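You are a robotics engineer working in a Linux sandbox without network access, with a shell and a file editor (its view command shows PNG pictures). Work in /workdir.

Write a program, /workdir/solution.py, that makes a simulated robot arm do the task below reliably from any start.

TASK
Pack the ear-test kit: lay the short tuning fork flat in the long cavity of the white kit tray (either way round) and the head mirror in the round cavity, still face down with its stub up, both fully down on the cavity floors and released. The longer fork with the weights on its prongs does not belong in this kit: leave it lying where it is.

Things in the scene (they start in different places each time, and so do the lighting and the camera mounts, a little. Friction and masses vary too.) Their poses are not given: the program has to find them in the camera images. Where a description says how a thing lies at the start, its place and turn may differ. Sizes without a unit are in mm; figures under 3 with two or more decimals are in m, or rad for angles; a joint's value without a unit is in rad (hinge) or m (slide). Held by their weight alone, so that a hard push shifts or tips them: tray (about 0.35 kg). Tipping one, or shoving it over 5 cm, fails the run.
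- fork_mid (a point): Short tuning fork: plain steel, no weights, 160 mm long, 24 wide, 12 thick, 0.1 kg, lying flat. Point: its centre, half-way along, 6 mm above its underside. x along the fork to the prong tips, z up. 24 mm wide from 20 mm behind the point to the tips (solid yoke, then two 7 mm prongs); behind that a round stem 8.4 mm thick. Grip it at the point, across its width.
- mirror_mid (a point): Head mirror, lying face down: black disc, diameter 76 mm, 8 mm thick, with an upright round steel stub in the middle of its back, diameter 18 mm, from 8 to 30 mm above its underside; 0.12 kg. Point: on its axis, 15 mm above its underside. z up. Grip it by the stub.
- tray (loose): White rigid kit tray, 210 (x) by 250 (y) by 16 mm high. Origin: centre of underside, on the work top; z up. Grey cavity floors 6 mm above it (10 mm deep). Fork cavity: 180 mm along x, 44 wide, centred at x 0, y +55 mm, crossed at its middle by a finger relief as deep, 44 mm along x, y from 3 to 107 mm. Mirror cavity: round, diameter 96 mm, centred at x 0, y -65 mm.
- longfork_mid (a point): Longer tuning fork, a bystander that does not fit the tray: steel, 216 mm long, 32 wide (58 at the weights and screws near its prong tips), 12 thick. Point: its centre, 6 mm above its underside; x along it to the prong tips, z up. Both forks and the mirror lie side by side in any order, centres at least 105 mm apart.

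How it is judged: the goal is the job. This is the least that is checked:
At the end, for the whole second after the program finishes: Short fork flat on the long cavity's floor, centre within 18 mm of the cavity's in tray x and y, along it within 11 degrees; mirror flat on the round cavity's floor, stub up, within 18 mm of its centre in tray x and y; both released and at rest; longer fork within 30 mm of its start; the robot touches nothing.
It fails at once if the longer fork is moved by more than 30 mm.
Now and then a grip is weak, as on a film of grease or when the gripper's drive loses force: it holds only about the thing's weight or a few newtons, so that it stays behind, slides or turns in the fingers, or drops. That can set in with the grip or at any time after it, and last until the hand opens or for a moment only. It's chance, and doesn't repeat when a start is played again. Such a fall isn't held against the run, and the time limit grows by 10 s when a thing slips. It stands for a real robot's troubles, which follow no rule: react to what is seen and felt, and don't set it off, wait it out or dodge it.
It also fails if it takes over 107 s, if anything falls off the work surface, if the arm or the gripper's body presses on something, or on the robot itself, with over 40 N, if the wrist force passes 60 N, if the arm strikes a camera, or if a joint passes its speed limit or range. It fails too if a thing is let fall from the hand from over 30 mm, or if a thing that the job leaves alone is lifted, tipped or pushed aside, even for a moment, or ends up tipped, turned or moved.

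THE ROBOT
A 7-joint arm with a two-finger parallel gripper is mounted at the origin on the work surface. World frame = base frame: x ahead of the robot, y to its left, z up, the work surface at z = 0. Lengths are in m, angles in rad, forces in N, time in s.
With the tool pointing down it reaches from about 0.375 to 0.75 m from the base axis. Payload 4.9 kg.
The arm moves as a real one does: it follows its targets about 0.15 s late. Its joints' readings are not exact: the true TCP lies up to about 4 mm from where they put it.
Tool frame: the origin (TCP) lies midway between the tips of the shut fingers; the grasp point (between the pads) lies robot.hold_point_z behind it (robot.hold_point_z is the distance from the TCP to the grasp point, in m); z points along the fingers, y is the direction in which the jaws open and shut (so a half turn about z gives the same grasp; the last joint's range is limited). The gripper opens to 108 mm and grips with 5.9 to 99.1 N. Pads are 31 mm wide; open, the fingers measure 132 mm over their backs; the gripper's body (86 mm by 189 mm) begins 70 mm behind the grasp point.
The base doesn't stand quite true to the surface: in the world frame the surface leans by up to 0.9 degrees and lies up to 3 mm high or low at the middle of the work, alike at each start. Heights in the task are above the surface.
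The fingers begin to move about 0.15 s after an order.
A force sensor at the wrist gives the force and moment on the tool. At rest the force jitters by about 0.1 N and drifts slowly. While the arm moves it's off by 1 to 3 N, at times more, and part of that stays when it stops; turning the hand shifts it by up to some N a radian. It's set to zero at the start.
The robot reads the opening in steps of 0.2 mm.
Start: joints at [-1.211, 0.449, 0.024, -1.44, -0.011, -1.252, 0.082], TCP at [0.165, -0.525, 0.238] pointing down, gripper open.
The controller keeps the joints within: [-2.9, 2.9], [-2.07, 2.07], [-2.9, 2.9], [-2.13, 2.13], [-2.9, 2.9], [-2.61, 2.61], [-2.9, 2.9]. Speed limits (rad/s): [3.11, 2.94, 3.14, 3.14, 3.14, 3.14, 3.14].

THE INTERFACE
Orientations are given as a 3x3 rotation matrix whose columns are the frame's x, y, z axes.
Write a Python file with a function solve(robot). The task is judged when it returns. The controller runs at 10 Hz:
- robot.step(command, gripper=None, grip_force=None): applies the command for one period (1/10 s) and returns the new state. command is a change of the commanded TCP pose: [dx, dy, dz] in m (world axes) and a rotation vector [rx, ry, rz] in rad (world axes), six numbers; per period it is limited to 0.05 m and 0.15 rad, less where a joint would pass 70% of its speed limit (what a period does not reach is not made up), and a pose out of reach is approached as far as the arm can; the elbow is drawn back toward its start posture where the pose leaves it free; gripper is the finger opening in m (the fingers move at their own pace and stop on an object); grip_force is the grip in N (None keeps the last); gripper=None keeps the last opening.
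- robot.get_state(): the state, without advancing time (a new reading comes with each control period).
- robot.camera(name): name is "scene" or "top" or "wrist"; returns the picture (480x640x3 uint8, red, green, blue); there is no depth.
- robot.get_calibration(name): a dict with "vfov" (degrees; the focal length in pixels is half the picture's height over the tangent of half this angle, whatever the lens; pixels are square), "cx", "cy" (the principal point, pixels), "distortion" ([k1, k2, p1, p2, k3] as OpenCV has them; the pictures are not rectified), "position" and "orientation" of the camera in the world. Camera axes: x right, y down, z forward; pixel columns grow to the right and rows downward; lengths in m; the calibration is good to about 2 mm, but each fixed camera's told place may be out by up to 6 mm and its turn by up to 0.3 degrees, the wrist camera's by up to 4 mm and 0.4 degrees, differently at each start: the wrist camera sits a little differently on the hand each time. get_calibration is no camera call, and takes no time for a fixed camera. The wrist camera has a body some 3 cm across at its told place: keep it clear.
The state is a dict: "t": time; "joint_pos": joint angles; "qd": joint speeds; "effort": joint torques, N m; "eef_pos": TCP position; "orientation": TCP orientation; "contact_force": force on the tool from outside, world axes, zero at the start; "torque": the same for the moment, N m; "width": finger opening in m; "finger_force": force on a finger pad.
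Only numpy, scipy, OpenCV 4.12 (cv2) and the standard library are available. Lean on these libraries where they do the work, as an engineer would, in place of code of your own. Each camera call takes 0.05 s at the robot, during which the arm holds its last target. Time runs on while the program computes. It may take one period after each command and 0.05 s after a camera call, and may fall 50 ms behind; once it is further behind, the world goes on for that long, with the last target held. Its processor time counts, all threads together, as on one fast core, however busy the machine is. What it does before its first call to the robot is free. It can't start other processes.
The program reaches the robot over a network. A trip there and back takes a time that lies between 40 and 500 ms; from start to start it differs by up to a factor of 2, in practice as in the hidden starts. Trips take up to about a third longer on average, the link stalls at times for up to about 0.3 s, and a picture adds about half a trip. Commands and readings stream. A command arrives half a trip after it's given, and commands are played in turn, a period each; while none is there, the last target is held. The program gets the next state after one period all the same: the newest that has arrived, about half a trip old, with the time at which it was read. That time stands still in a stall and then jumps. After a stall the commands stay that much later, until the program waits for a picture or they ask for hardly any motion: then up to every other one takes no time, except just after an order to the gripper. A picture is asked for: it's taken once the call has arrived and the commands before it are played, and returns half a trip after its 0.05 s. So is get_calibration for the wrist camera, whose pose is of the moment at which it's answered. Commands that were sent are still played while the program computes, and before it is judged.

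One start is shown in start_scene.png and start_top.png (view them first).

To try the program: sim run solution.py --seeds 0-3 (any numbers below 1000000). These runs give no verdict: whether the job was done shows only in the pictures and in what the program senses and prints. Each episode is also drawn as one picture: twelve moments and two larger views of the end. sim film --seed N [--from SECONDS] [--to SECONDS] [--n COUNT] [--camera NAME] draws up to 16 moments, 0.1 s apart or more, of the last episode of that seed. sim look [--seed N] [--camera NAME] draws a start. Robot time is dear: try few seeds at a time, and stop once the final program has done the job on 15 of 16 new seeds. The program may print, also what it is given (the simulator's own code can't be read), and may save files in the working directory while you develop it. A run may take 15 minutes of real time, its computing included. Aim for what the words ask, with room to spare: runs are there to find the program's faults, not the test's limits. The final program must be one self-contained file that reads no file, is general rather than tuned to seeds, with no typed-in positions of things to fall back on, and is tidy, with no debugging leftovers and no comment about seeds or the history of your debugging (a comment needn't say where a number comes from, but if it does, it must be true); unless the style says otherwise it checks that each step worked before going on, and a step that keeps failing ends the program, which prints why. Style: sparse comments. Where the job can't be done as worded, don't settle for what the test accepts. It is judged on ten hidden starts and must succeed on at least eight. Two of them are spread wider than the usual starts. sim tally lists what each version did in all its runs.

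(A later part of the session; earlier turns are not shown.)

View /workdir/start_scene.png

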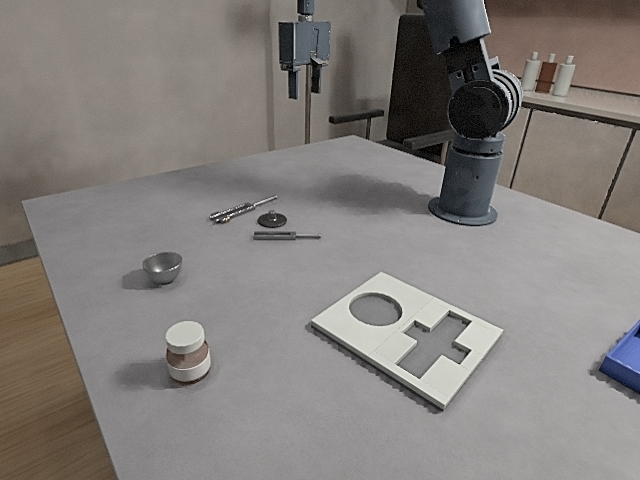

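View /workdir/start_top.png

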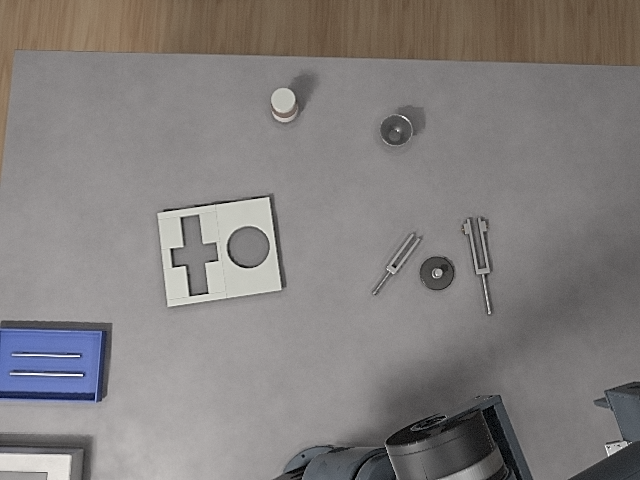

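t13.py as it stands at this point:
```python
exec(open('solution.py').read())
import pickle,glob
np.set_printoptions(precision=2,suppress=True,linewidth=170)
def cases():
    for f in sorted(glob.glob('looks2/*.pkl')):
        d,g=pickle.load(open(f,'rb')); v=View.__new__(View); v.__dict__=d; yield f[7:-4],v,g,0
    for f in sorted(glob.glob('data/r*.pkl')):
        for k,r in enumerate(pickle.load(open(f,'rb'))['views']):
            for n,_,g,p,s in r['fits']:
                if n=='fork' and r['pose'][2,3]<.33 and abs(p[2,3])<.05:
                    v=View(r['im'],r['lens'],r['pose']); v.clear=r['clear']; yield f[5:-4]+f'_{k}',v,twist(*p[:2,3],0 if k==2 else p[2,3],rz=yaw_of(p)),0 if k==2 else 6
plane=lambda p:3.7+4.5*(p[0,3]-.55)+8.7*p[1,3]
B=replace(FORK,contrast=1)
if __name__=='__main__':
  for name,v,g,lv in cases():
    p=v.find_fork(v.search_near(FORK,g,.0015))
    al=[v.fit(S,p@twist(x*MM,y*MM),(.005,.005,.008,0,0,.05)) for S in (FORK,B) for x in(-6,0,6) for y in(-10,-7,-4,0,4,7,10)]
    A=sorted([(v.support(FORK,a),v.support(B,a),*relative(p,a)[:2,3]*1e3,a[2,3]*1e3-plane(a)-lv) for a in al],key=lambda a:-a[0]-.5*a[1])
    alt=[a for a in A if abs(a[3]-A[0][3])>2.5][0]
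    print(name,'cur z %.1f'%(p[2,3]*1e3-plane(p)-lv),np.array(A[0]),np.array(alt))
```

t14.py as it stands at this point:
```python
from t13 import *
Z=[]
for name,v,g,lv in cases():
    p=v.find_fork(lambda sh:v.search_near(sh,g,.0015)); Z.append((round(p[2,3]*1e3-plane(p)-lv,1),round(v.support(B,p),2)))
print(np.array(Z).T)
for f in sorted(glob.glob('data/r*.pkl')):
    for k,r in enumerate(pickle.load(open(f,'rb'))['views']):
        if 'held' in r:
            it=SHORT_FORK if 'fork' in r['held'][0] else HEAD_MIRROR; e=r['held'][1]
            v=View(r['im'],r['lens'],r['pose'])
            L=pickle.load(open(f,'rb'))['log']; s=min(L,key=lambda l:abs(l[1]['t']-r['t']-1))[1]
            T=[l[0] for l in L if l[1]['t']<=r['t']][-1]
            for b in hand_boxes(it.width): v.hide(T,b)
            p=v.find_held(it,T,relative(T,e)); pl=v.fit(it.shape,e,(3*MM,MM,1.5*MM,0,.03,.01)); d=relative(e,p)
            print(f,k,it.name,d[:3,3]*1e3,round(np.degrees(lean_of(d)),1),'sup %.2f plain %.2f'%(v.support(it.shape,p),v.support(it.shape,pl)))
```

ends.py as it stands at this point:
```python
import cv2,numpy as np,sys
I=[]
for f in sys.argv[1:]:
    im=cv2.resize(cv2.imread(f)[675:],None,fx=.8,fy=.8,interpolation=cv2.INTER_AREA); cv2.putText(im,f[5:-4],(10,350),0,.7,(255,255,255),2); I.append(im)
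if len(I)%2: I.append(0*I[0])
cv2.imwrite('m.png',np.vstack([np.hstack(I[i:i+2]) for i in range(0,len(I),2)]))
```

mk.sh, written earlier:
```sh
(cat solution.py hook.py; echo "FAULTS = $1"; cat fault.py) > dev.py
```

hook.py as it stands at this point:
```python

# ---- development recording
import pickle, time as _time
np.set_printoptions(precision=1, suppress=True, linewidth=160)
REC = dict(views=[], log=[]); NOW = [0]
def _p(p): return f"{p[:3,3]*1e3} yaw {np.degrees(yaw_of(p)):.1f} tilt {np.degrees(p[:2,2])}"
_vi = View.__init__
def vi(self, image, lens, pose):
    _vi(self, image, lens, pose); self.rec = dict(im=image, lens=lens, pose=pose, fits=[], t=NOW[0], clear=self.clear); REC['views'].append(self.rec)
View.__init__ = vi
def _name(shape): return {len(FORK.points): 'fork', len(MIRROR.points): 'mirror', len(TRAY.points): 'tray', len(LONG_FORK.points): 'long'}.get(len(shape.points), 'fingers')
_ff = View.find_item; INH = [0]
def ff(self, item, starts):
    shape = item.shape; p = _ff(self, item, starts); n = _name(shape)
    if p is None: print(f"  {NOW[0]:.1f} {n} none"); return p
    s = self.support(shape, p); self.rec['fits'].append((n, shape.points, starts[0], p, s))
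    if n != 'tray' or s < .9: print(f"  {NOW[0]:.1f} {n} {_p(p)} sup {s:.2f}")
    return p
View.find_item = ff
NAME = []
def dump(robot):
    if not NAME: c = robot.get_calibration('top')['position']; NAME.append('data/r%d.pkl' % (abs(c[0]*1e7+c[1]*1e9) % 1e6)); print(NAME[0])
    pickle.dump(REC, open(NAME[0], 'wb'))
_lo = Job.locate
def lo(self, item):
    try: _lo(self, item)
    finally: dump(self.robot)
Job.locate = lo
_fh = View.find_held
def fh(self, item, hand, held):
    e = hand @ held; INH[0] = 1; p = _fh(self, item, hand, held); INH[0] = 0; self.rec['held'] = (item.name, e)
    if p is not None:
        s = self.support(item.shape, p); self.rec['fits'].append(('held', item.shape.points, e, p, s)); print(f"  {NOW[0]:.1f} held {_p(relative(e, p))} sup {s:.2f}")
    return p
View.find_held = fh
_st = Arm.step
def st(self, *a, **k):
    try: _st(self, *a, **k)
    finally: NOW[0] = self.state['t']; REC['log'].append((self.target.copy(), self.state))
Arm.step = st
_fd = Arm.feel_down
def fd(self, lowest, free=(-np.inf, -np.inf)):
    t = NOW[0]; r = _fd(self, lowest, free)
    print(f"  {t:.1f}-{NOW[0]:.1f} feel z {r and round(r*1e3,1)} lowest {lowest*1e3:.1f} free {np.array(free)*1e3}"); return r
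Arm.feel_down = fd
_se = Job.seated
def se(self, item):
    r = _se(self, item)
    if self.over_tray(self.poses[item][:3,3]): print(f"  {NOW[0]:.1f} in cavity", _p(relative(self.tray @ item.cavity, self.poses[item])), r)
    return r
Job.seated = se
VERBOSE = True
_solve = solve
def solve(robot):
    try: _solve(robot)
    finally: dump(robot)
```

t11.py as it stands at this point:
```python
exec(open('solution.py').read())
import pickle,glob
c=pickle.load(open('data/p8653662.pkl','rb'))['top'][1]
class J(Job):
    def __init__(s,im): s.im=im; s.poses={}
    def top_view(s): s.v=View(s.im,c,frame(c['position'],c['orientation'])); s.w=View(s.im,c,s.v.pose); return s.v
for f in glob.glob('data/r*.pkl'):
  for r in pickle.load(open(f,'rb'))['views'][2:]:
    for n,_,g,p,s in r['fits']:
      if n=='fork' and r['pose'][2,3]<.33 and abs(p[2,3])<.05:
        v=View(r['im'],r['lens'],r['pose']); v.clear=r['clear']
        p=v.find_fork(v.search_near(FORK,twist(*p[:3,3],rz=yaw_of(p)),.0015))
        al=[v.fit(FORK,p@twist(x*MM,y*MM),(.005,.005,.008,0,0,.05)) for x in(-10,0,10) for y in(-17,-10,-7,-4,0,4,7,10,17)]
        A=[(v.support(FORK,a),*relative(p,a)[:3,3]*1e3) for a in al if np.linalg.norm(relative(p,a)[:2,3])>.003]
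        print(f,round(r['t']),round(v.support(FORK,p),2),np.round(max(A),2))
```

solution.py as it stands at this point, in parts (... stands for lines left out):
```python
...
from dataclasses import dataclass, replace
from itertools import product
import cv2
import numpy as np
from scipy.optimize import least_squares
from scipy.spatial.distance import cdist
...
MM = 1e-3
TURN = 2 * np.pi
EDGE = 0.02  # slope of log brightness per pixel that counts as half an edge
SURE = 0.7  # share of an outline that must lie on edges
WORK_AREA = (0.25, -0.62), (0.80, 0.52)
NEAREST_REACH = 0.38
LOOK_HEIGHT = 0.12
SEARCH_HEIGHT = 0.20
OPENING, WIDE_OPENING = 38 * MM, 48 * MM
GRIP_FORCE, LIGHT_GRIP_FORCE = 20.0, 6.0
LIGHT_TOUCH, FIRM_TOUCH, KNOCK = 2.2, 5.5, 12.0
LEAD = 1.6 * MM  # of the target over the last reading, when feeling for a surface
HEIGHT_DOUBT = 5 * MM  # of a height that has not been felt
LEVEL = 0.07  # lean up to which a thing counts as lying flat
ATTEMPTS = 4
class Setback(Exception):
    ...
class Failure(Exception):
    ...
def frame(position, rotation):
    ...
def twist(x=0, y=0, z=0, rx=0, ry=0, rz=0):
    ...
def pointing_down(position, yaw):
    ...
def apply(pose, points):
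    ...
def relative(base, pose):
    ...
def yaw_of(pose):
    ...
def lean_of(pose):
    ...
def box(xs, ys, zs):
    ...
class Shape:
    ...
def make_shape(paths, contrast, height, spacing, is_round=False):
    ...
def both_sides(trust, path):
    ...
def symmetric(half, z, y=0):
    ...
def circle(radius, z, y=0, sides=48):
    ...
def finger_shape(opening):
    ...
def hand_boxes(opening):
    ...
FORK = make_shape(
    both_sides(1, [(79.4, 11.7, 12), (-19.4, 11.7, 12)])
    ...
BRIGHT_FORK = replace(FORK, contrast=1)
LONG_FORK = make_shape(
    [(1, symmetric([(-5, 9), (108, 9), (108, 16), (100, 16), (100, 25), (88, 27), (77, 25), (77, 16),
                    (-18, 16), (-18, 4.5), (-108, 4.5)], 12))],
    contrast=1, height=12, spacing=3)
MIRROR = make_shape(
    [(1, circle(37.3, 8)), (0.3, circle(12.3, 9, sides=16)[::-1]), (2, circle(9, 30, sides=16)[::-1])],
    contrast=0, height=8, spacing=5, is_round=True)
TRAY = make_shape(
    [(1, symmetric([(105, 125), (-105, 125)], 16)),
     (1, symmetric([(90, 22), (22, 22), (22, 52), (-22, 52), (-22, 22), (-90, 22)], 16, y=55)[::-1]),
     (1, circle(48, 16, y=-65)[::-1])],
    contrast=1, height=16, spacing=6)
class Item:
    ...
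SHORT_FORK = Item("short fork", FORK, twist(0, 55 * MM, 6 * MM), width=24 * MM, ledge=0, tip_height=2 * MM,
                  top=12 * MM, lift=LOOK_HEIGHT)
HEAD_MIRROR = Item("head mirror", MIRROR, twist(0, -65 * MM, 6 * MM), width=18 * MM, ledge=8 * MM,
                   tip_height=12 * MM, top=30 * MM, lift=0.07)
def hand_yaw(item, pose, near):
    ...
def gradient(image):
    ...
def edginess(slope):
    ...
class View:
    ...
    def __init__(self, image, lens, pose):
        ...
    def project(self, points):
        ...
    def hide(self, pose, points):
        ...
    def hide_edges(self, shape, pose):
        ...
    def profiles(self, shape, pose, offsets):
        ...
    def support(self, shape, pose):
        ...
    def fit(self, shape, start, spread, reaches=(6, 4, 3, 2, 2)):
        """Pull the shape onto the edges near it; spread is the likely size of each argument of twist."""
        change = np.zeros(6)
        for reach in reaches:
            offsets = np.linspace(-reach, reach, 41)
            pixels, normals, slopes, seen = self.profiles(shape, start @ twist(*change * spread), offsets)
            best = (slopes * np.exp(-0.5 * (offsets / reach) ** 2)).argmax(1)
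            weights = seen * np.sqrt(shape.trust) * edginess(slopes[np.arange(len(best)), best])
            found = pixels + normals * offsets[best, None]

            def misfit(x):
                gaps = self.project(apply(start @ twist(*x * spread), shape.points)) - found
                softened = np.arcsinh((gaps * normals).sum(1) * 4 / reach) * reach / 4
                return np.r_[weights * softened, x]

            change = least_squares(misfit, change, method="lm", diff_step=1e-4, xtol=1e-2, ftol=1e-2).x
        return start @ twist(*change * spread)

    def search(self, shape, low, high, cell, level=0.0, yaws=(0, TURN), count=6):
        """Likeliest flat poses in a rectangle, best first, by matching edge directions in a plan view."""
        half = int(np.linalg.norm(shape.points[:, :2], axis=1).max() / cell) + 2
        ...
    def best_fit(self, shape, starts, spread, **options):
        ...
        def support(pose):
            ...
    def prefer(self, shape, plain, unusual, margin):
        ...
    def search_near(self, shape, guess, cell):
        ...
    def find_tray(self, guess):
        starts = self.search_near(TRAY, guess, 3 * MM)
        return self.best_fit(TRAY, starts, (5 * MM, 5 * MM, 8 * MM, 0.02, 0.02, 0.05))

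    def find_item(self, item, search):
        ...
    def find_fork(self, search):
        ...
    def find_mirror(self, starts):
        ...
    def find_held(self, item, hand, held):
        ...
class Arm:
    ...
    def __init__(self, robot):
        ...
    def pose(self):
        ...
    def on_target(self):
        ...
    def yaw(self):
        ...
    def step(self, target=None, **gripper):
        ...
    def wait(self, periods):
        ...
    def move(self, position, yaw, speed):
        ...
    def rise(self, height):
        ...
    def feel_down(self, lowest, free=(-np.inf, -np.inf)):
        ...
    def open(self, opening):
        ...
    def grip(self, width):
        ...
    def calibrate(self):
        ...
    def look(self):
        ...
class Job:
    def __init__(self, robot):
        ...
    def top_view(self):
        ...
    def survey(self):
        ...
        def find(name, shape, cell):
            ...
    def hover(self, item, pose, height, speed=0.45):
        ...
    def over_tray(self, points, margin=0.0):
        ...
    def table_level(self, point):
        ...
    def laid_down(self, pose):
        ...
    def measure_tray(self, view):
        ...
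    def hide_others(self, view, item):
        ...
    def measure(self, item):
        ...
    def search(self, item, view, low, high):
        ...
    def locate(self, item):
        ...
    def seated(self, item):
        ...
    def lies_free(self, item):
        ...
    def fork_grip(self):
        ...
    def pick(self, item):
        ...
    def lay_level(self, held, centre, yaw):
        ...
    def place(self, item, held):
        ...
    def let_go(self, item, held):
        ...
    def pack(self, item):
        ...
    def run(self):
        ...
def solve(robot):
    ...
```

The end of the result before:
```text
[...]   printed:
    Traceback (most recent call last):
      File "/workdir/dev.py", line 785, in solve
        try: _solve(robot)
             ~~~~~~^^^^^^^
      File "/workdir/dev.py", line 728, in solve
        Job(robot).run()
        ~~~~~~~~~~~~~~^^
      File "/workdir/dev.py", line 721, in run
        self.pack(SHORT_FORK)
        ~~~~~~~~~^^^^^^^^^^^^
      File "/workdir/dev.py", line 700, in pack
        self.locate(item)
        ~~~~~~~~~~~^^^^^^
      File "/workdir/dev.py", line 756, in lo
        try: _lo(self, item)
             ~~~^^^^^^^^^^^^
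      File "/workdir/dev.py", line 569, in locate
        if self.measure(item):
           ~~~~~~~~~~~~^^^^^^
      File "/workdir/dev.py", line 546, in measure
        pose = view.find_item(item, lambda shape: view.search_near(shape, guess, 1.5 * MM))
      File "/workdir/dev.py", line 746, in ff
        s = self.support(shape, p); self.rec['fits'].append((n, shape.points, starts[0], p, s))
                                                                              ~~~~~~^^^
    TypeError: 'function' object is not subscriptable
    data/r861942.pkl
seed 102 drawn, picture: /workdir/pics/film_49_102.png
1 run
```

```bash
cd /workdir; sed -i 's/starts\[0\], p, s/p, p, s/' hook.py
sh mk.sh "{'short fork':[('pitch',42)]}"; sim run dev.py --seeds 41 | tee out.txt; grep -q Traceback out.txt || {
sh mk.sh "{'short fork':[('pitch',28)],'head mirror':[('drop',(-10,-95,0),0,.065)]}"; sim run dev.py --seeds 47
sh mk.sh "{'short fork':[('drop',(0,-2,0),5,.045)]}"; sim run dev.py --seeds 102; }
```

```text
seed 41: ran (65.93 s, 3.41 s of it while the program computed)
  peaks (forces smoothed over 0.04 s; joint_speed as a share of its limit): {'wrist_N': 23.67, 'joint_speed': 0.69}
  printed:
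      5.6 fork [ 483.7 -268.6   -0.7] yaw 143.1 tilt [0. 0.] sup 0.95
    data/r431867.pkl
      8.0-11.7 feel z 1.3 lowest -8.7 free [-inf -inf]
      INJECTED pitch ('pitch', 42) -1.0
    short fork: it has shifted in the grip
      33.4-38.9 feel z 15.8 lowest 8.0 free [17. 22.]
      41.1 fork [654.9 336.5  13.3] yaw -170.9 tilt [0. 0.] sup 0.96
      41.1 in cavity [0.6 0.2 0.1] yaw 179.9 tilt [1.1 0.8] True
    short fork seen in its cavity, 0.7 mm off centre, after 1 attempt(s)
      44.1 mirror [ 541.6 -115.3    2.7] yaw 0.0 tilt [0. 0.] sup 0.95
      46.0-49.8 feel z 10.8 lowest 2.7 free [-inf -inf]
      53.4 held [1.  0.3 0.2] yaw 0.0 tilt [-1.6 -0. ] sup 0.96
      55.0-61.3 feel z 24.2 lowest 17.2 free [26.2 39.2]
      63.4 mirror [675.  217.8  13.5] yaw 0.0 tilt [0. 0.] sup 0.92
      63.4 in cavity [0.9 0.6 1.5] yaw -9.2 tilt [0.6 0.1] True
    head mirror seen in its cavity, 1.1 mm off centre, after 1 attempt(s)
seed 41 drawn, picture: /workdir/pics/film_50_41.png
1 run
seed 47: ran (97.75 s, 4.33 s of it while the program computed)
  peaks (forces smoothed over 0.04 s; joint_speed as a share of its limit): {'wrist_N': 15.48, 'joint_speed': 0.37}
  printed:
      6.3 fork [644.5 -58.6   2.5] yaw -59.6 tilt [0. 0.] sup 0.97
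    data/r838054.pkl
      8.4-11.3 feel z 4.1 lowest -5.5 free [-inf -inf]
      INJECTED pitch ('pitch', 28) 1.0
      25.2 held [-6.8 -0.3 -6. ] yaw 0.3 tilt [25.4  0. ] sup 0.96
      27.1-34.6 feel z 14.5 lowest 7.3 free [22.3 21.3]
      36.8 fork [557.9 367.8  13.7] yaw -11.4 tilt [0. 0.] sup 0.95
      36.8 in cavity [2.7 0.3 1.2] yaw 0.0 tilt [4.5 2.5] False
      38.7-45.0 feel z 13.8 lowest -4.1 free [-inf -inf]
      47.1 held [ 0.6 -0.3 -1.6] yaw 0.1 tilt [-0.1 -0. ] sup 0.91
      48.9-55.0 feel z 15.3 lowest 8.6 free [19.2 22.6]
      57.0 fork [559.2 366.8  15. ] yaw -11.2 tilt [0. 0.] sup 0.95
      57.0 in cavity [ 4.5 -0.4  1.7] yaw 0.4 tilt [1. 1.] True
    short fork seen in its cavity, 4.5 mm off centre, after 2 attempt(s)
      60.4 mirror [ 630.8 -275.     3. ] yaw 0.0 tilt [0. 0.] sup 0.93
      62.4-66.5 feel z 10.0 lowest 3.0 free [-inf -inf]
      INJECTED drop ('drop', (-10, -95, 0), 0, 0.065)
    head mirror: it slipped from the grip
      75.5 mirror [518.1 230.   16.7] yaw -0.3 tilt [5.  9.6] sup 0.94
      75.5 in cavity [-10.  -22.5   3.7] yaw 11.2 tilt [ 3.8 10.7] False
      77.5-83.3 feel z 29.2 lowest 6.8 free [-inf -inf]
      85.7 held [ 1.2  0.5 -1.5] yaw -0.0 tilt [-1.4  0. ] sup 0.95
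      87.3-91.3 feel z 31.1 lowest 17.7 free [28.4 39.7]
      93.3 mirror [531.  248.3  14.3] yaw 0.0 tilt [0. 0.] sup 0.93
      93.3 in cavity [-0.9 -1.7  2. ] yaw 11.5 tilt [0.8 0.4] True
    head mirror seen in its cavity, 1.9 mm off centre, after 2 attempt(s)
      95.4 fork [559.4 366.9  13.7] yaw -11.4 tilt [0. 0.] sup 0.94
      95.4 in cavity [ 3.7 -0.6 -0.2] yaw 0.2 tilt [1.1 0.7] True
    short fork seen in its cavity, 3.8 mm off centre, after 0 attempt(s)
seed 47 drawn, picture: /workdir/pics/film_51_47.png
1 run
seed 102: ran (73.37 s, 3.58 s of it while the program computed)
  peaks (forces smoothed over 0.04 s; joint_speed as a share of its limit): {'wrist_N': 22.34, 'joint_speed': 0.32}
  printed:
      6.3 fork [ 602.6 -187.7    2.9] yaw 174.7 tilt [0. 0.] sup 0.89
    data/r861942.pkl
      8.6-13.4 feel z 2.6 lowest -5.1 free [-inf -inf]
      INJECTED drop ('drop', (0, -2, 0), 5, 0.045)
    short fork: it slipped from the grip
      21.5 fork [439.2 100.3  19.7] yaw -172.7 tilt [0. 0.] sup 0.89
      21.5 in cavity [  0.5 -54.6   9.2] yaw -166.7 tilt [0.9 0.9] False
      23.9-29.8 feel z 18.0 lowest -3.6 free [-inf -inf]
      32.5 held [-0.2 -0.1  2.7] yaw -0.3 tilt [ 1.2 -0. ] sup 0.91
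      34.6-42.7 feel z 10.9 lowest 5.8 free [14.8 19.8]
      45.0 fork [444.6 156.7  10.8] yaw 173.8 tilt [0. 0.] sup 0.96
      45.0 in cavity [ 0.5 -0.1  0. ] yaw 179.5 tilt [1.2 0.9] True
    short fork seen in its cavity, 0.6 mm off centre, after 2 attempt(s)
      48.1 mirror [ 490.2 -297.3    2.5] yaw 0.0 tilt [0. 0.] sup 0.95
      50.3-55.6 feel z 9.1 lowest 2.5 free [-inf -inf]
      59.2 held [0.4 0.3 0.4] yaw 0.0 tilt [-2.5 -0. ] sup 0.93
      61.0-68.5 feel z 21.2 lowest 14.8 free [23.8 36.8]
      70.7 mirror [433.6  36.3  11.9] yaw 0.0 tilt [0. 0.] sup 0.92
      70.7 in cavity [0.5 0.6 2.2] yaw 5.7 tilt [0.9 0.5] True
    head mirror seen in its cavity, 0.8 mm off centre, after 1 attempt(s)
seed 102 drawn, picture: /workdir/pics/film_52_102.png
1 run
```

```bash
cd /workdir; cat > t16.py <<'E'
from t13 import *
out=[]
R=pickle.load(open('data/r838054.pkl','rb')); 
T0=[f for f in R['views'][1].get('fits',[])]
for k in (3,4,5,6):
    r=R['views'][k]; v=View(r['im'],r['lens'],r['pose'])
    T,s=[l for l in R['log'] if l[1]['t']<=r['t']][-1]
    for b in hand_boxes(s['width']): v.hide(T,b)
    if 'held' in r: v.hide(r['fits'][0][3],FORK.points)
    g=twist(.545,.313,.006,rz=np.radians(-11.4))
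    print(k)
    for st in v.search_near(TRAY,g,.003):
        p=v.fit(TRAY,st,(5*MM,5*MM,8*MM,.02,.02,.05)); print('  ',st[:3,3]*1e3,p[:3,3]*1e3,np.degrees(p[:2,2]),round(v.support(TRAY,p),4))
    p=v.find_tray(g)
    im=cv2.cvtColor(np.clip((np.exp(v.grey)-40),0,255).astype('u1'),cv2.COLOR_GRAY2BGR); im[v.clear==0,0]=200
    for u in v.project(apply(p,TRAY.points)): cv2.circle(im,tuple(np.round(u).astype(int)),1,(0,0,255),-1)
    out.append(im)
cv2.imwrite('m.png',np.vstack([np.hstack(out[:2]),np.hstack(out[2:])]))
E
python3 t16.py
```

View /workdir/m.png

```text
3
   [544. 315.   6.] [543.53 314.83   6.13] [-1.05 -0.86] 0.9783
   [532. 318.   6.] [532.01 315.76   4.84] [-0.7  -0.57] 0.4548
   [565. 309.   6.] [566.3  310.34   6.17] [ 0.11 -0.6 ] 0.4044
   [520. 321.   6.] [523.42 319.36   4.09] [-0.22 -2.11] 0.3677
   [538. 288.   6.] [538.87 292.56   7.33] [-0.46 -0.34] 0.3996
   [550. 339.   6.] [548.9  341.82   8.17] [0.08 0.05] 0.3052
4
   [544. 315.   6.] [543.97 314.47   6.57] [-1.37 -0.6 ] 0.9759
   [568. 309.   6.] [566.56 310.02   6.43] [-0.32 -0.67] 0.4261
   [523. 321.   6.] [524.32 318.88   4.19] [-0.5  -1.99] 0.4182
   [559. 312.   6.] [557.22 310.73   6.3 ] [-4.03 -3.73] 0.37
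   [547. 339.   6.] [548.67 337.62   7.57] [-0.7   0.74] 0.3811
   [541. 303.   6.] [541.11 297.66   4.04] [-2.43  1.02] 0.4304
5
   [544. 315.   6.] [544.04 314.3    6.52] [-1.36 -0.84] 0.9781
   [568. 309.   6.] [566.56 309.52   8.04] [-0.74 -0.92] 0.3858
   [541. 288.   6.] [539.34 292.06   7.42] [-0.43 -0.32] 0.4105
   [550. 339.   6.] [549.22 340.69   8.19] [-0.05 -0.26] 0.3195
   [520. 321.   6.] [524.64 318.66   4.79] [-0.99 -2.11] 0.3327
   [565. 339.   6.] [562.53 336.79   5.75] [0.5  0.27] 0.1391
6
   [544. 315.   6.] [543.99 314.36   6.35] [-1.19 -0.73] 0.977
   [568. 309.   6.] [566.88 309.81   6.24] [-0.03 -0.69] 0.4186
   [523. 321.   6.] [524.35 318.78   3.68] [-0.69 -2.03] 0.4163
   [550. 339.   6.] [548.85 337.35   5.23] [-0.19 -1.22] 0.3806
   [541. 300.   6.] [540.37 297.69   8.25] [-0.28 -0.42] 0.4153
   [538. 288.   6.] [539.36 291.32   5.68] [-0.94 -1.19] 0.4237
```

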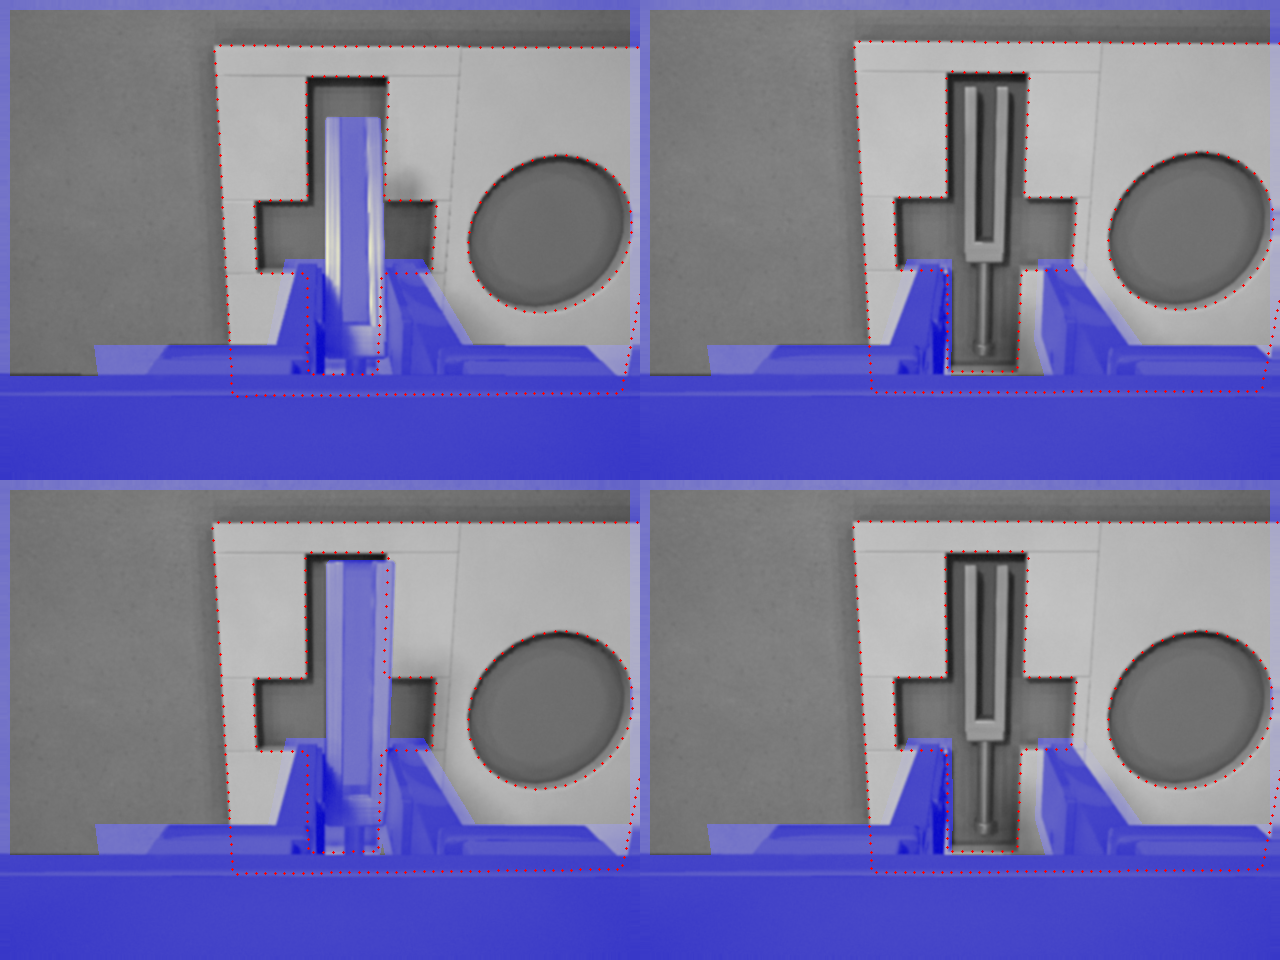

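```bash
cd /workdir; cat > t17.py <<'E'
from t13 import *
rng=np.random.default_rng(0)
def jit(p,z=3): return twist(*(p[:3,3]+rng.uniform(-1,1,3)*(.012,.012,z*MM)),rz=yaw_of(p)+rng.uniform(-.04,.04))
E=[];M=[];F=[]
c=None
for f in sorted(glob.glob('data/r*.pkl')):
    R=pickle.load(open(f,'rb'))
    r=R['views'][1]; top=View(r['im'],r['lens'],r['pose']); g=top.search(TRAY,*WORK_AREA,.006,count=1)[0]; g=top.fit(TRAY,g,(.005,.005,0,0,0,.05),(2,2)); g[2,3]=.005
    for k,r in enumerate(R['views'][2:],2):
        T,s=[l for l in R['log'] if l[1]['t']<=r['t']][-1]
        v=View(r['im'],r['lens'],r['pose'])
        if np.linalg.norm(T[:2,3]-g[:2,3])<.15 and r['pose'][2,3]<.33:
            for b in hand_boxes(s['width']): v.hide(T,b)
            if 'held' in r: v.hide(r['held'][1],FORK.points if 'fork' in r['held'][0] else MIRROR.points)
            p0=v.find_tray(g); P=[v.find_tray(jit(p0,6)) for _ in range(8)]
            if any(p is None for p in P): print('tray none',f,k); continue
            A=np.array([[*p[:3,3]*1e3,*np.degrees(p[:2,2])] for p in P]); E.append(abs(A-np.median(A,0)).max(0))
        for n,_,_,p,_ in r['fits']:
            if n=='mirror' and 'held' not in r and '527828' not in f:
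                v.clear=r['clear']; P=[v.find_mirror(v.search_near(MIRROR,jit(p,2),.0015)) for _ in range(4)]
                A=np.array([[*(q-p)[:2,3]*1e3,np.degrees(lean_of(q)-lean_of(p))] for q in P]); M.append(abs(A).max(0))
for name,v,g,lv in cases():
    p0=v.find_fork(lambda sh:v.search_near(sh,g,.0015))
    P=[v.find_fork(lambda sh,g=jit(p0,5):v.search_near(sh,g,.0015)) for _ in range(4)]
    F.append(abs(np.array([relative(p0,p)[:3,3]*1e3 for p in P])).max(0))
for n,A in (('tray',E),('mirror',M),('fork',F)): print(n,len(A),np.sort(np.array(A),0)[-4:].T,sep='\n')
E
python3 t17.py | head -7; python3 - <<'E'
s=open('solution.py').read()
a="return self.best_fit(TRAY, starts, (5 * MM, 5 * MM, 8 * MM, 0.02, 0.02, 0.05))"
assert a in s
s=s.replace(a,"return self.best_fit(TRAY, starts[:3], (5 * MM, 5 * MM, 8 * MM, 0.01, 0.01, 0.05), reaches=(14, 9, 6, 4, 3, 2))")
open('solution.py','w').write(s)
E
python3 t17.py
```

```text
tray
43
[[0.66 0.68 0.74 1.15]
 [0.17 0.27 0.35 0.57]
 [2.77 2.91 3.16 3.27]
 [2.36 2.64 2.77 4.07]
 [1.36 1.67 2.01 2.19]]
tray
43
[[0.11 0.13 0.18 0.56]
 [0.02 0.03 0.04 0.07]
 [0.09 0.53 0.86 2.68]
 [0.12 0.35 0.4  1.47]
 [0.16 0.32 0.42 0.44]]
mirror
17
[[0.65 0.65 0.79 1.22]
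 [0.37 0.42 0.44 0.79]
 [0.   0.   0.   1.98]]
fork
43
[[0.07 0.07 0.11 0.46]
 [0.02 0.02 0.03 0.04]
 [0.21 0.34 0.43 1.  ]]
```

```bash
cd /workdir; python3 -c "import scipy;print(scipy.__version__)"; sed -i 's/least_squares(misfit, change, method="lm", diff_step=1e-4, xtol=1e-2, ftol=1e-2)/least_squares(misfit, change, method="lm", ftol=1e-3)/' solution.py; time python3 t17.py; python3 t14.py
```

```text
1.16.1
tray
43
[[0.02 0.05 0.08 0.12]
 [0.01 0.01 0.03 0.03]
 [0.05 0.07 0.11 0.43]
 [0.03 0.03 0.09 0.34]
 [0.04 0.09 0.1  0.27]]
mirror
17
[[0.66 0.86 0.88 1.22]
 [0.37 0.39 0.51 0.82]
 [0.   0.   0.   1.47]]
fork
43
[[0.05 0.08 0.09 0.35]
 [0.01 0.02 0.04 0.06]
 [0.21 0.21 1.02 1.43]]
[[-2.1   0.7  -2.2  -2.1  -2.5  -0.9   0.6   0.   -1.9   0.6  -0.4  -1.5  -2.   -0.7  -2.2  -1.3   0.3  -0.7  -1.7  -1.   -1.6  -0.7  -0.2   4.7   1.9  -2.5   1.5
  -1.7   0.3  -1.2  -6.3   0.4  -0.4   1.2  -1.1   0.7   1.1   0.8  -1.1   0.7   0.6   9.6   0.2 ]
 [ 0.82  0.97  0.97  0.94  0.88  0.78  0.96  0.92  0.95  0.83  0.92  0.85  0.95  0.93  0.94  0.97  0.96  0.92  0.95  0.96  0.86  0.9   0.97  0.85  0.98  0.94  0.97
   0.92  0.96  0.95  0.91  0.97  0.96  0.97  0.97  0.92  0.93  0.93  0.96  0.93  0.87  0.59  0.96]]
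data/r183916.pkl 7 head mirror [1.1  0.47 0.84] 1.2 sup 0.94 plain 0.94
data/r251143.pkl 4 short fork [-0.81  0.01  0.25] 1.1 sup 0.82 plain 0.82
data/r251143.pkl 7 head mirror [1.02 0.54 0.9 ] 0.9 sup 0.96 plain 0.96
data/r331877.pkl 3 short fork [-0.42  0.1   0.47] 0.5 sup 0.94 plain 0.94
data/r331877.pkl 6 head mirror [-0.6   0.69  0.4 ] 1.2 sup 0.94 plain 0.94

real	1m2.620s
user	1m2.979s
sys	0m0.140s
Traceback (most recent call last):
  File "/workdir/t14.py", line 14, in <module>
    p=v.find_held(it,T,relative(T,e)); pl=v.fit(it.shape,e,(3*MM,MM,1.5*MM,0,.03,.01)); d=relative(e,p)
                                                                                          ~~~~~~~~^^^^^
  File "<string>", line 63, in relative
ValueError: matmul: Input operand 1 does not have enough dimensions (has 0, gufunc core with signature (n?,k),(k,m?)->(n?,m?) requires 1)
```

```bash
cd /workdir; awk 'length>120' solution.py; python3 - <<'E'
import ast,re
s=open('solution.py').read(); t=ast.parse(s)
names={n.name for n in ast.walk(t) if isinstance(n,(ast.FunctionDef,ast.ClassDef))}|{n.id for n in ast.walk(t) if isinstance(n,ast.Name) and isinstance(n.ctx,ast.Store)}
print([n for n in names if len(re.findall(r'\b'+n+r'\b',s))<2], len(s.splitlines()))
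E
sim run solution.py --seeds 200-207 > out.txt; grep -v drawn out.txt; python3 ends.py $(grep -o 'pics/film.*png' out.txt)
```

View /workdir/m.png

```text
['solve'] 730
seed 200: ran (56.58 s, 3.32 s of it while the program computed)
  peaks (forces smoothed over 0.04 s; joint_speed as a share of its limit): {'wrist_N': 26.01, 'joint_speed': 0.24}
  printed:
    short fork seen in its cavity, 0.8 mm off centre, after 1 attempt(s)
    head mirror seen in its cavity, 1.4 mm off centre, after 1 attempt(s)
seed 201: ran (53.06 s, 3.23 s of it while the program computed)
  peaks (forces smoothed over 0.04 s; joint_speed as a share of its limit): {'wrist_N': 32.1, 'joint_speed': 0.25}
  printed:
    short fork seen in its cavity, 0.7 mm off centre, after 1 attempt(s)
    head mirror seen in its cavity, 0.9 mm off centre, after 1 attempt(s)
seed 202: ran (53.17 s, 3.27 s of it while the program computed)
  peaks (forces smoothed over 0.04 s; joint_speed as a share of its limit): {'wrist_N': 26.75, 'joint_speed': 0.23}
  printed:
    short fork seen in its cavity, 0.4 mm off centre, after 1 attempt(s)
    head mirror seen in its cavity, 1.0 mm off centre, after 1 attempt(s)
seed 203: ran (48.83 s, 3.23 s of it while the program computed)
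  peaks (forces smoothed over 0.04 s; joint_speed as a share of its limit): {'wrist_N': 17.37, 'joint_speed': 0.37}
  printed:
    short fork seen in its cavity, 0.8 mm off centre, after 1 attempt(s)
    head mirror seen in its cavity, 1.1 mm off centre, after 1 attempt(s)
seed 204: ran (59.85 s, 3.19 s of it while the program computed)
  peaks (forces smoothed over 0.04 s; joint_speed as a share of its limit): {'wrist_N': 22.98, 'joint_speed': 0.24}
  printed:
    short fork seen in its cavity, 1.0 mm off centre, after 1 attempt(s)
    head mirror seen in its cavity, 1.6 mm off centre, after 1 attempt(s)
seed 205: ran (55.84 s, 3.32 s of it while the program computed)
  peaks (forces smoothed over 0.04 s; joint_speed as a share of its limit): {'wrist_N': 25.95, 'joint_speed': 0.24}
  printed:
    short fork seen in its cavity, 0.2 mm off centre, after 1 attempt(s)
    head mirror seen in its cavity, 1.4 mm off centre, after 1 attempt(s)
seed 206: ran (50.37 s, 3.35 s of it while the program computed)
  peaks (forces smoothed over 0.04 s; joint_speed as a share of its limit): {'wrist_N': 21.2, 'joint_speed': 0.24}
  printed:
    short fork seen in its cavity, 0.4 mm off centre, after 1 attempt(s)
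    head mirror seen in its cavity, 1.5 mm off centre, after 1 attempt(s)
seed 207: ran (53.92 s, 3.24 s of it while the program computed)
  peaks (forces smoothed over 0.04 s; joint_speed as a share of its limit): {'wrist_N': 21.59, 'joint_speed': 0.3}
  printed:
    short fork seen in its cavity, 0.3 mm off centre, after 1 attempt(s)
    head mirror seen in its cavity, 1.9 mm off centre, after 1 attempt(s)
8 run
```

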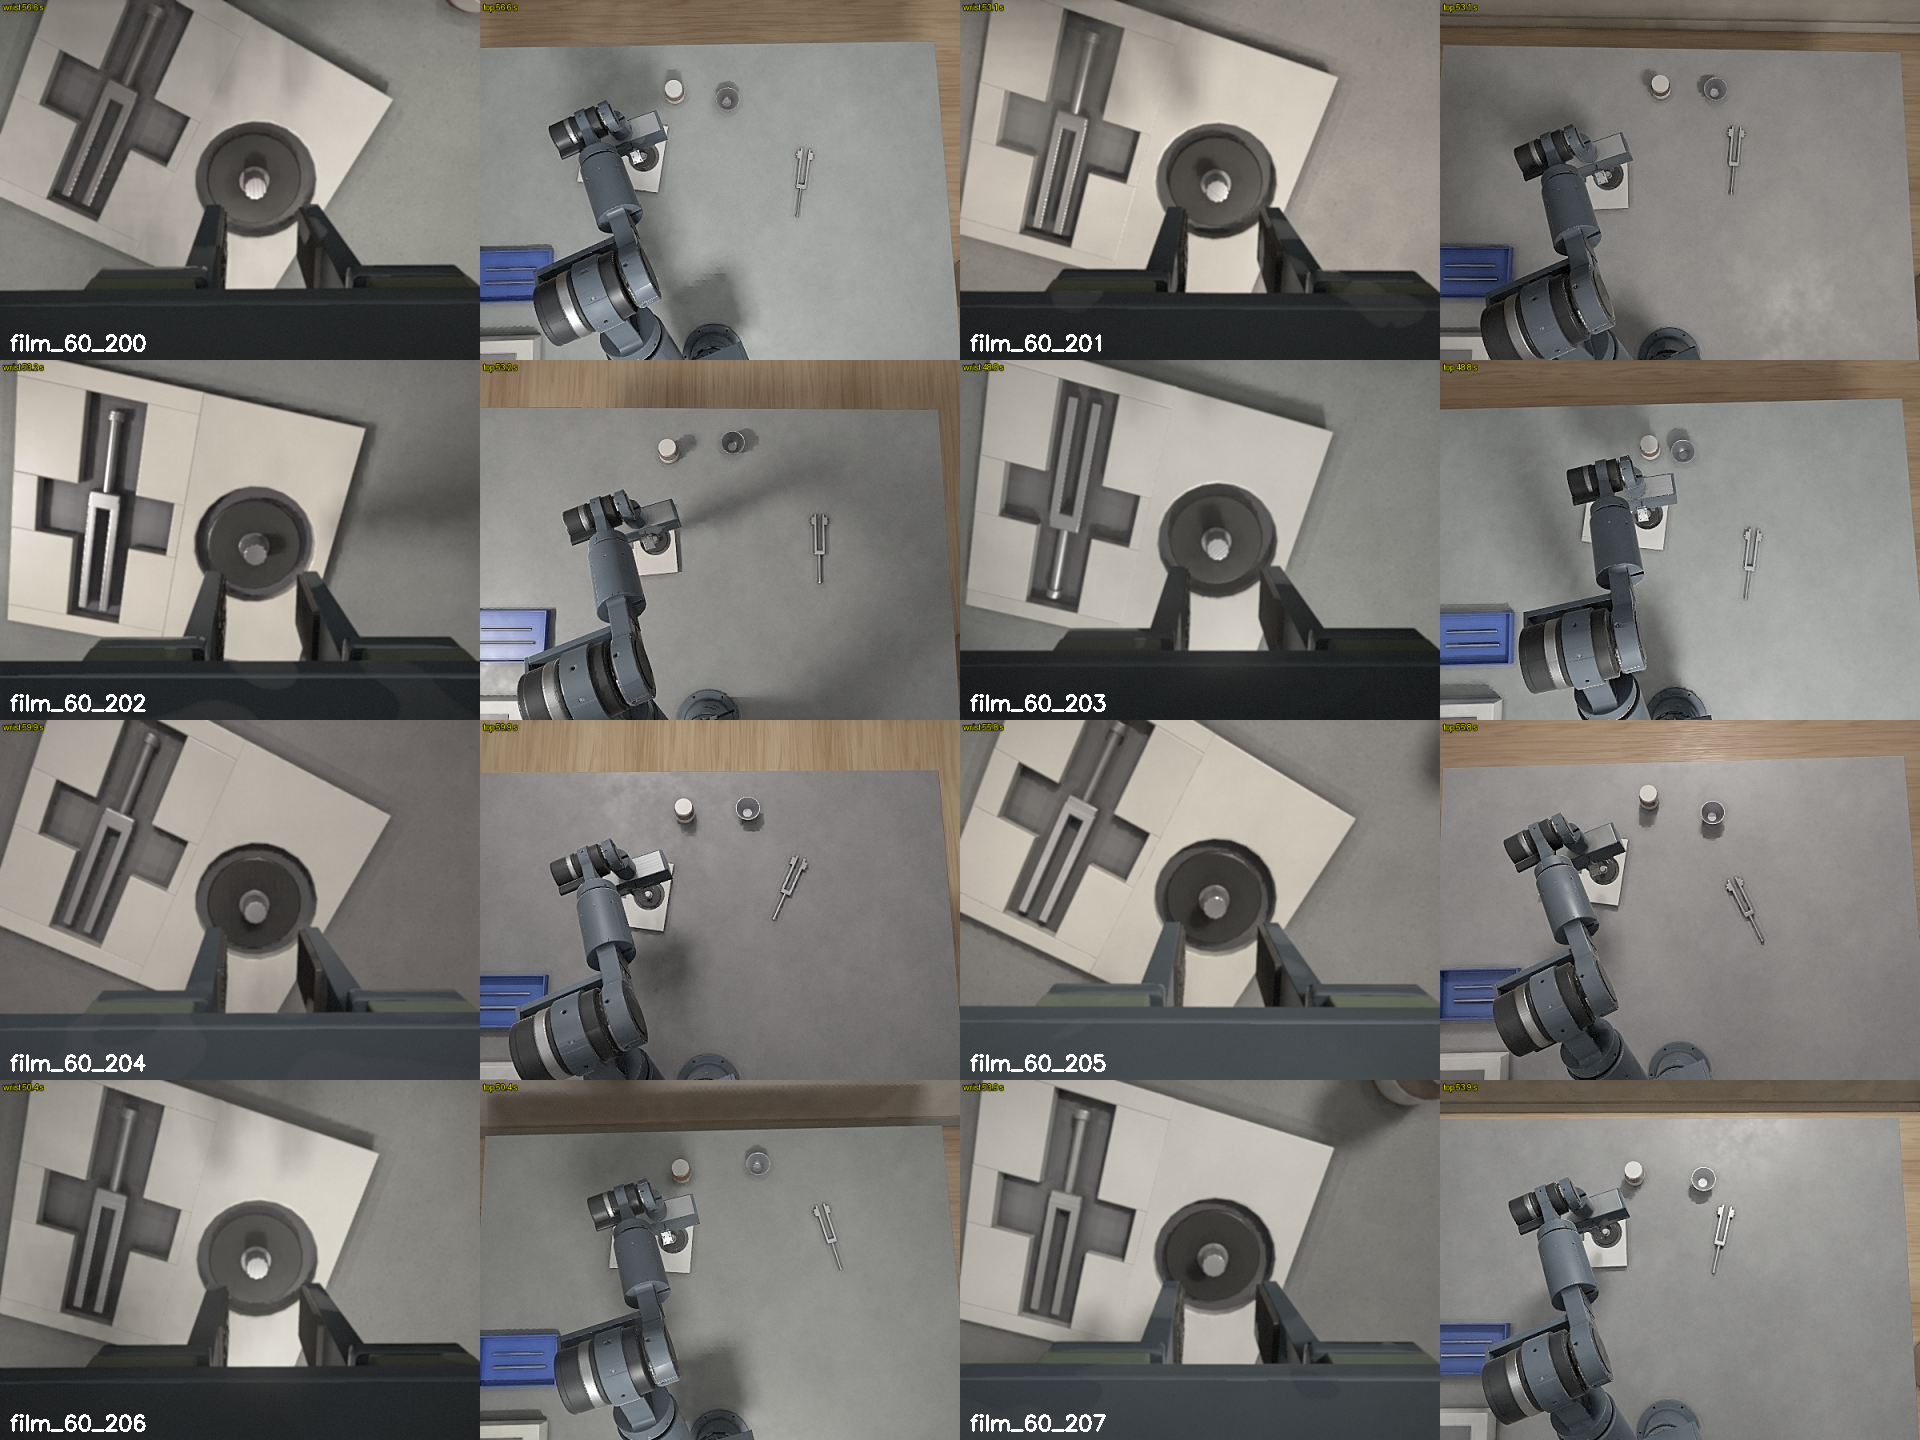

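```bash
cd /workdir; sim run solution.py --seeds 208-215 > out.txt; grep -v drawn out.txt; python3 ends.py $(grep -o 'pics/film.*png' out.txt); sim tally
```

View /workdir/m.png

```text
seed 208: ran (50.43 s, 3.33 s of it while the program computed)
  peaks (forces smoothed over 0.04 s; joint_speed as a share of its limit): {'wrist_N': 27.42, 'joint_speed': 0.31}
  printed:
    short fork seen in its cavity, 0.1 mm off centre, after 1 attempt(s)
    head mirror seen in its cavity, 0.2 mm off centre, after 1 attempt(s)
seed 209: ran (51.64 s, 3.26 s of it while the program computed)
  peaks (forces smoothed over 0.04 s; joint_speed as a share of its limit): {'wrist_N': 21.31, 'joint_speed': 0.34}
  printed:
    short fork seen in its cavity, 1.1 mm off centre, after 1 attempt(s)
    head mirror seen in its cavity, 1.2 mm off centre, after 1 attempt(s)
seed 210: ran (52.28 s, 3.33 s of it while the program computed)
  peaks (forces smoothed over 0.04 s; joint_speed as a share of its limit): {'wrist_N': 18.77, 'joint_speed': 0.39}
  printed:
    short fork seen in its cavity, 1.8 mm off centre, after 1 attempt(s)
    head mirror seen in its cavity, 1.0 mm off centre, after 1 attempt(s)
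seed 211: ran (55.51 s, 3.29 s of it while the program computed)
  peaks (forces smoothed over 0.04 s; joint_speed as a share of its limit): {'wrist_N': 20.46, 'joint_speed': 0.24}
  printed:
    short fork seen in its cavity, 0.6 mm off centre, after 1 attempt(s)
    head mirror seen in its cavity, 1.3 mm off centre, after 1 attempt(s)
seed 212: ran (56.32 s, 3.27 s of it while the program computed)
  peaks (forces smoothed over 0.04 s; joint_speed as a share of its limit): {'wrist_N': 17.33, 'joint_speed': 0.24}
  printed:
    short fork seen in its cavity, 0.7 mm off centre, after 1 attempt(s)
    head mirror seen in its cavity, 2.1 mm off centre, after 1 attempt(s)
seed 213: ran (57.59 s, 3.22 s of it while the program computed)
  peaks (forces smoothed over 0.04 s; joint_speed as a share of its limit): {'wrist_N': 19.54, 'joint_speed': 0.24}
  printed:
    short fork seen in its cavity, 0.9 mm off centre, after 1 attempt(s)
    head mirror seen in its cavity, 1.2 mm off centre, after 1 attempt(s)
seed 214: ran (53.43 s, 3.31 s of it while the program computed)
  peaks (forces smoothed over 0.04 s; joint_speed as a share of its limit): {'wrist_N': 19.23, 'joint_speed': 0.29}
  printed:
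    short fork seen in its cavity, 0.5 mm off centre, after 1 attempt(s)
    head mirror seen in its cavity, 0.4 mm off centre, after 1 attempt(s)
seed 215: ran (50.73 s, 3.32 s of it while the program computed)
  peaks (forces smoothed over 0.04 s; joint_speed as a share of its limit): {'wrist_N': 15.25, 'joint_speed': 0.22}
  printed:
    short fork seen in its cavity, 1.7 mm off centre, after 1 attempt(s)
    head mirror seen in its cavity, 1.2 mm off centre, after 1 attempt(s)
8 run
versions 1-10: 15 runs
version 11, dev.py: 1 runs, on seeds 6; peak wrist force 32 N, highest fall 59 mm, largest shift of a thing to be left alone 0 mm
version 12, dev.py: 1 runs, on seeds 7; peak wrist force 20 N, highest fall 37 mm, largest shift of a thing to be left alone 0 mm
version 13, solution.py: 8 runs, on seeds 100-107; peak wrist force 40 N, highest fall 1 mm, largest shift of a thing to be left alone 0 mm
version 14, dev.py: 1 runs, on seeds 102; peak wrist force 30 N, highest fall 0 mm, largest shift of a thing to be left alone 0 mm
version 15, dev.py: 20 runs, on seeds 8-27; peak wrist force 4 N, highest fall 0 mm, largest shift of a thing to be left alone 0 mm
version 16, dev.py: 1 runs, on seeds 41; peak wrist force 2 N, highest fall 0 mm, largest shift of a thing to be left alone 0 mm
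version 17, dev.py: 1 runs, on seeds 47; peak wrist force 1 N, highest fall 0 mm, largest shift of a thing to be left alone 0 mm
version 18, dev.py: 1 runs, on seeds 102; peak wrist force 2 N, highest fall 0 mm, largest shift of a thing to be left alone 0 mm
version 19, dev.py: 1 runs, on seeds 41; peak wrist force 24 N, highest fall 0 mm, largest shift of a thing to be left alone 0 mm
version 20, dev.py: 1 runs, on seeds 47; peak wrist force 16 N, highest fall 19 mm, largest shift of a thing to be left alone 0 mm
version 21, dev.py: 1 runs, on seeds 102; peak wrist force 22 N, highest fall 8 mm, largest shift of a thing to be left alone 0 mm
version 22, solution.py as it stands: 16 runs, on seeds 200-215; peak wrist force 32 N, highest fall 0 mm, largest shift of a thing to be left alone 0 mm
```

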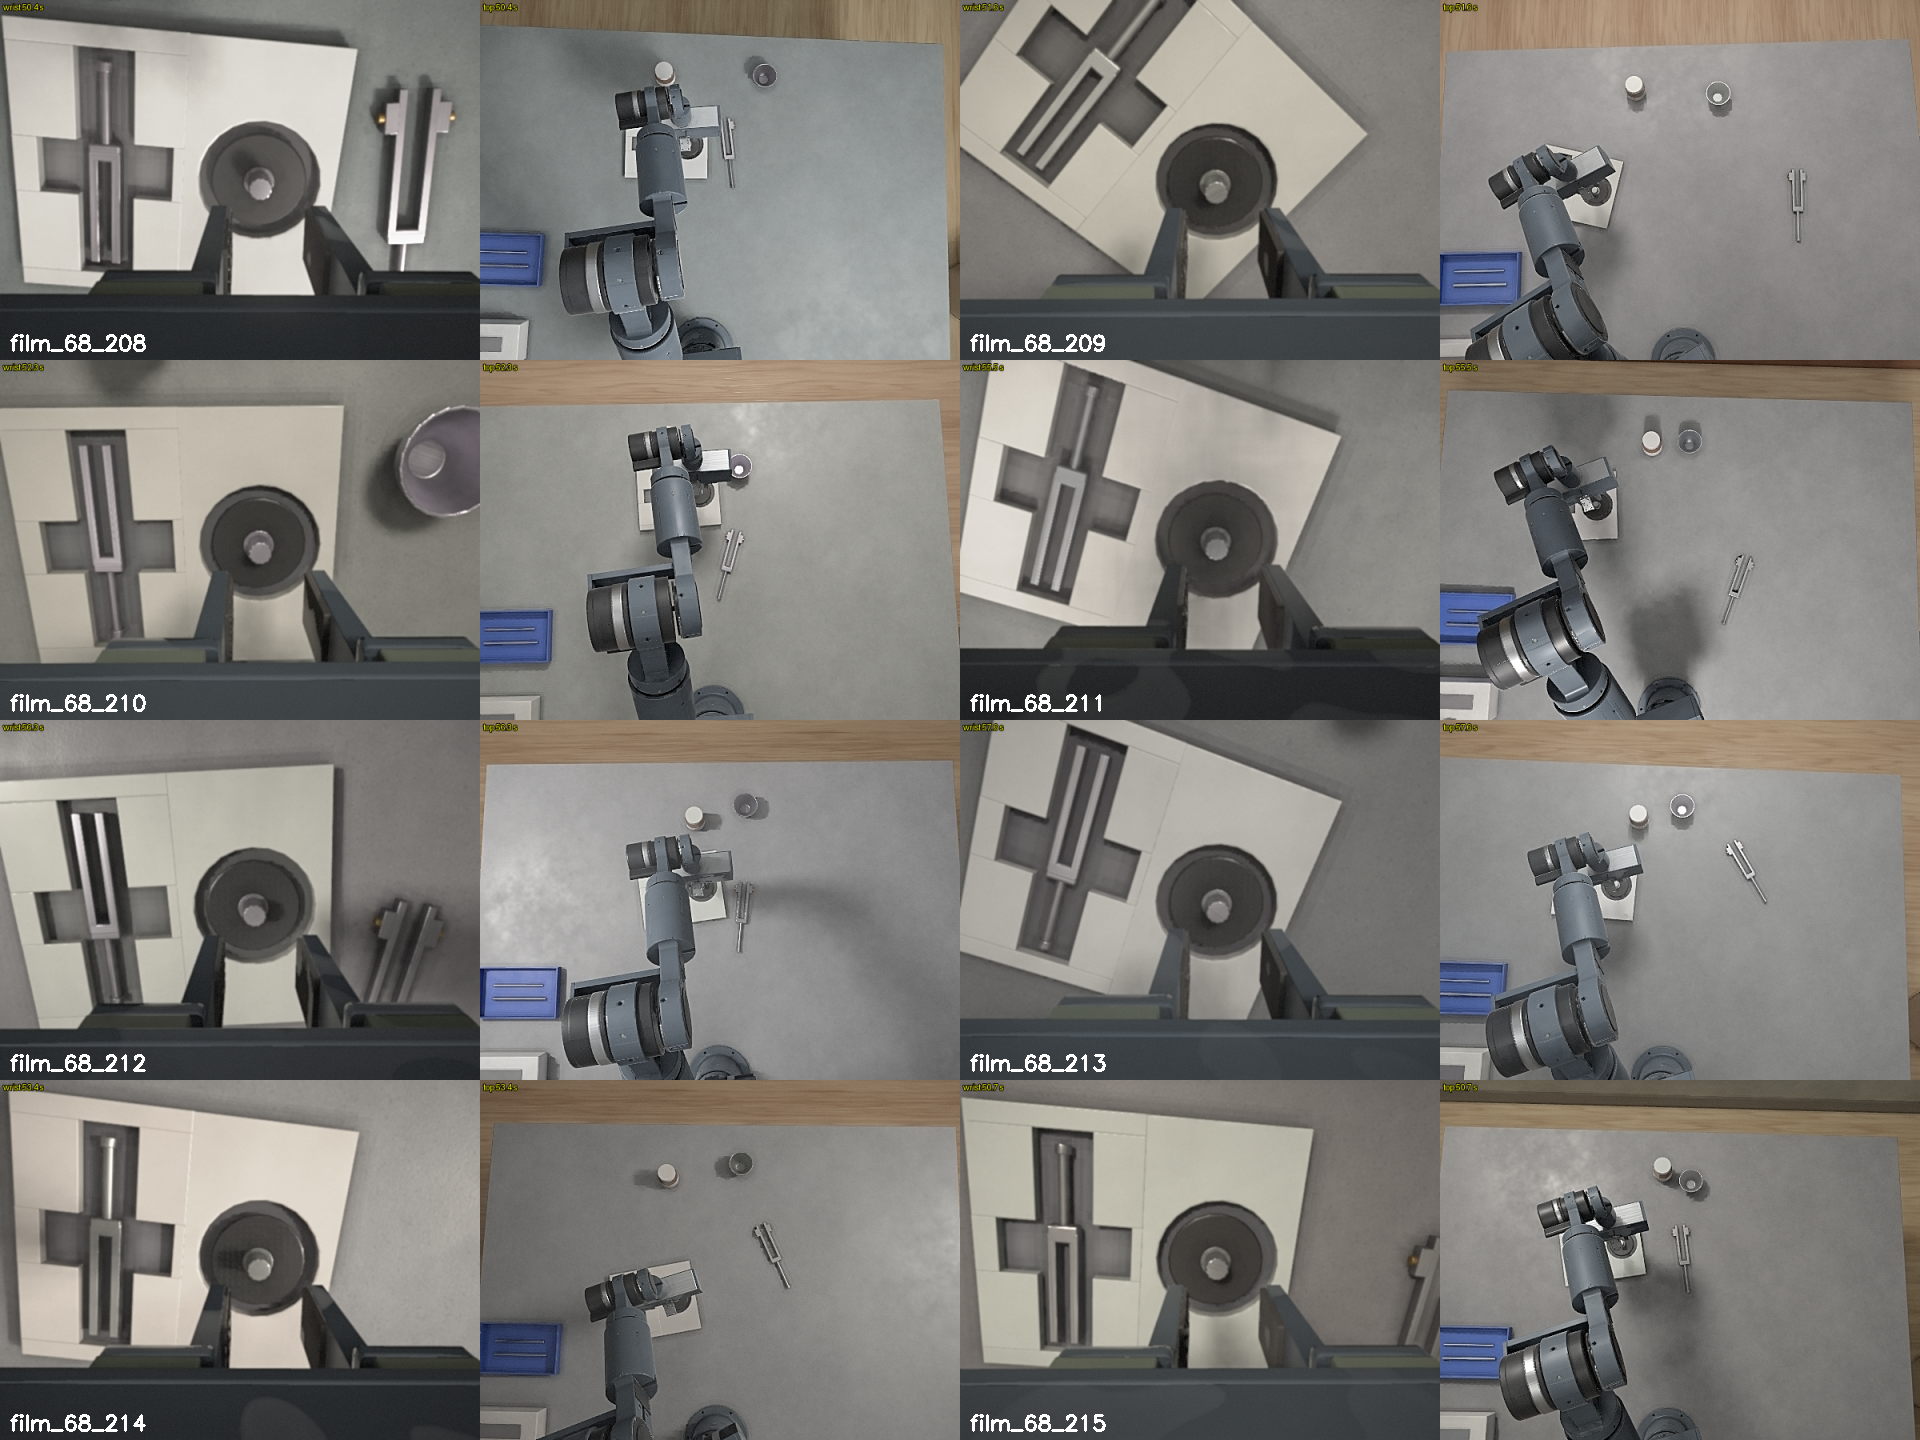

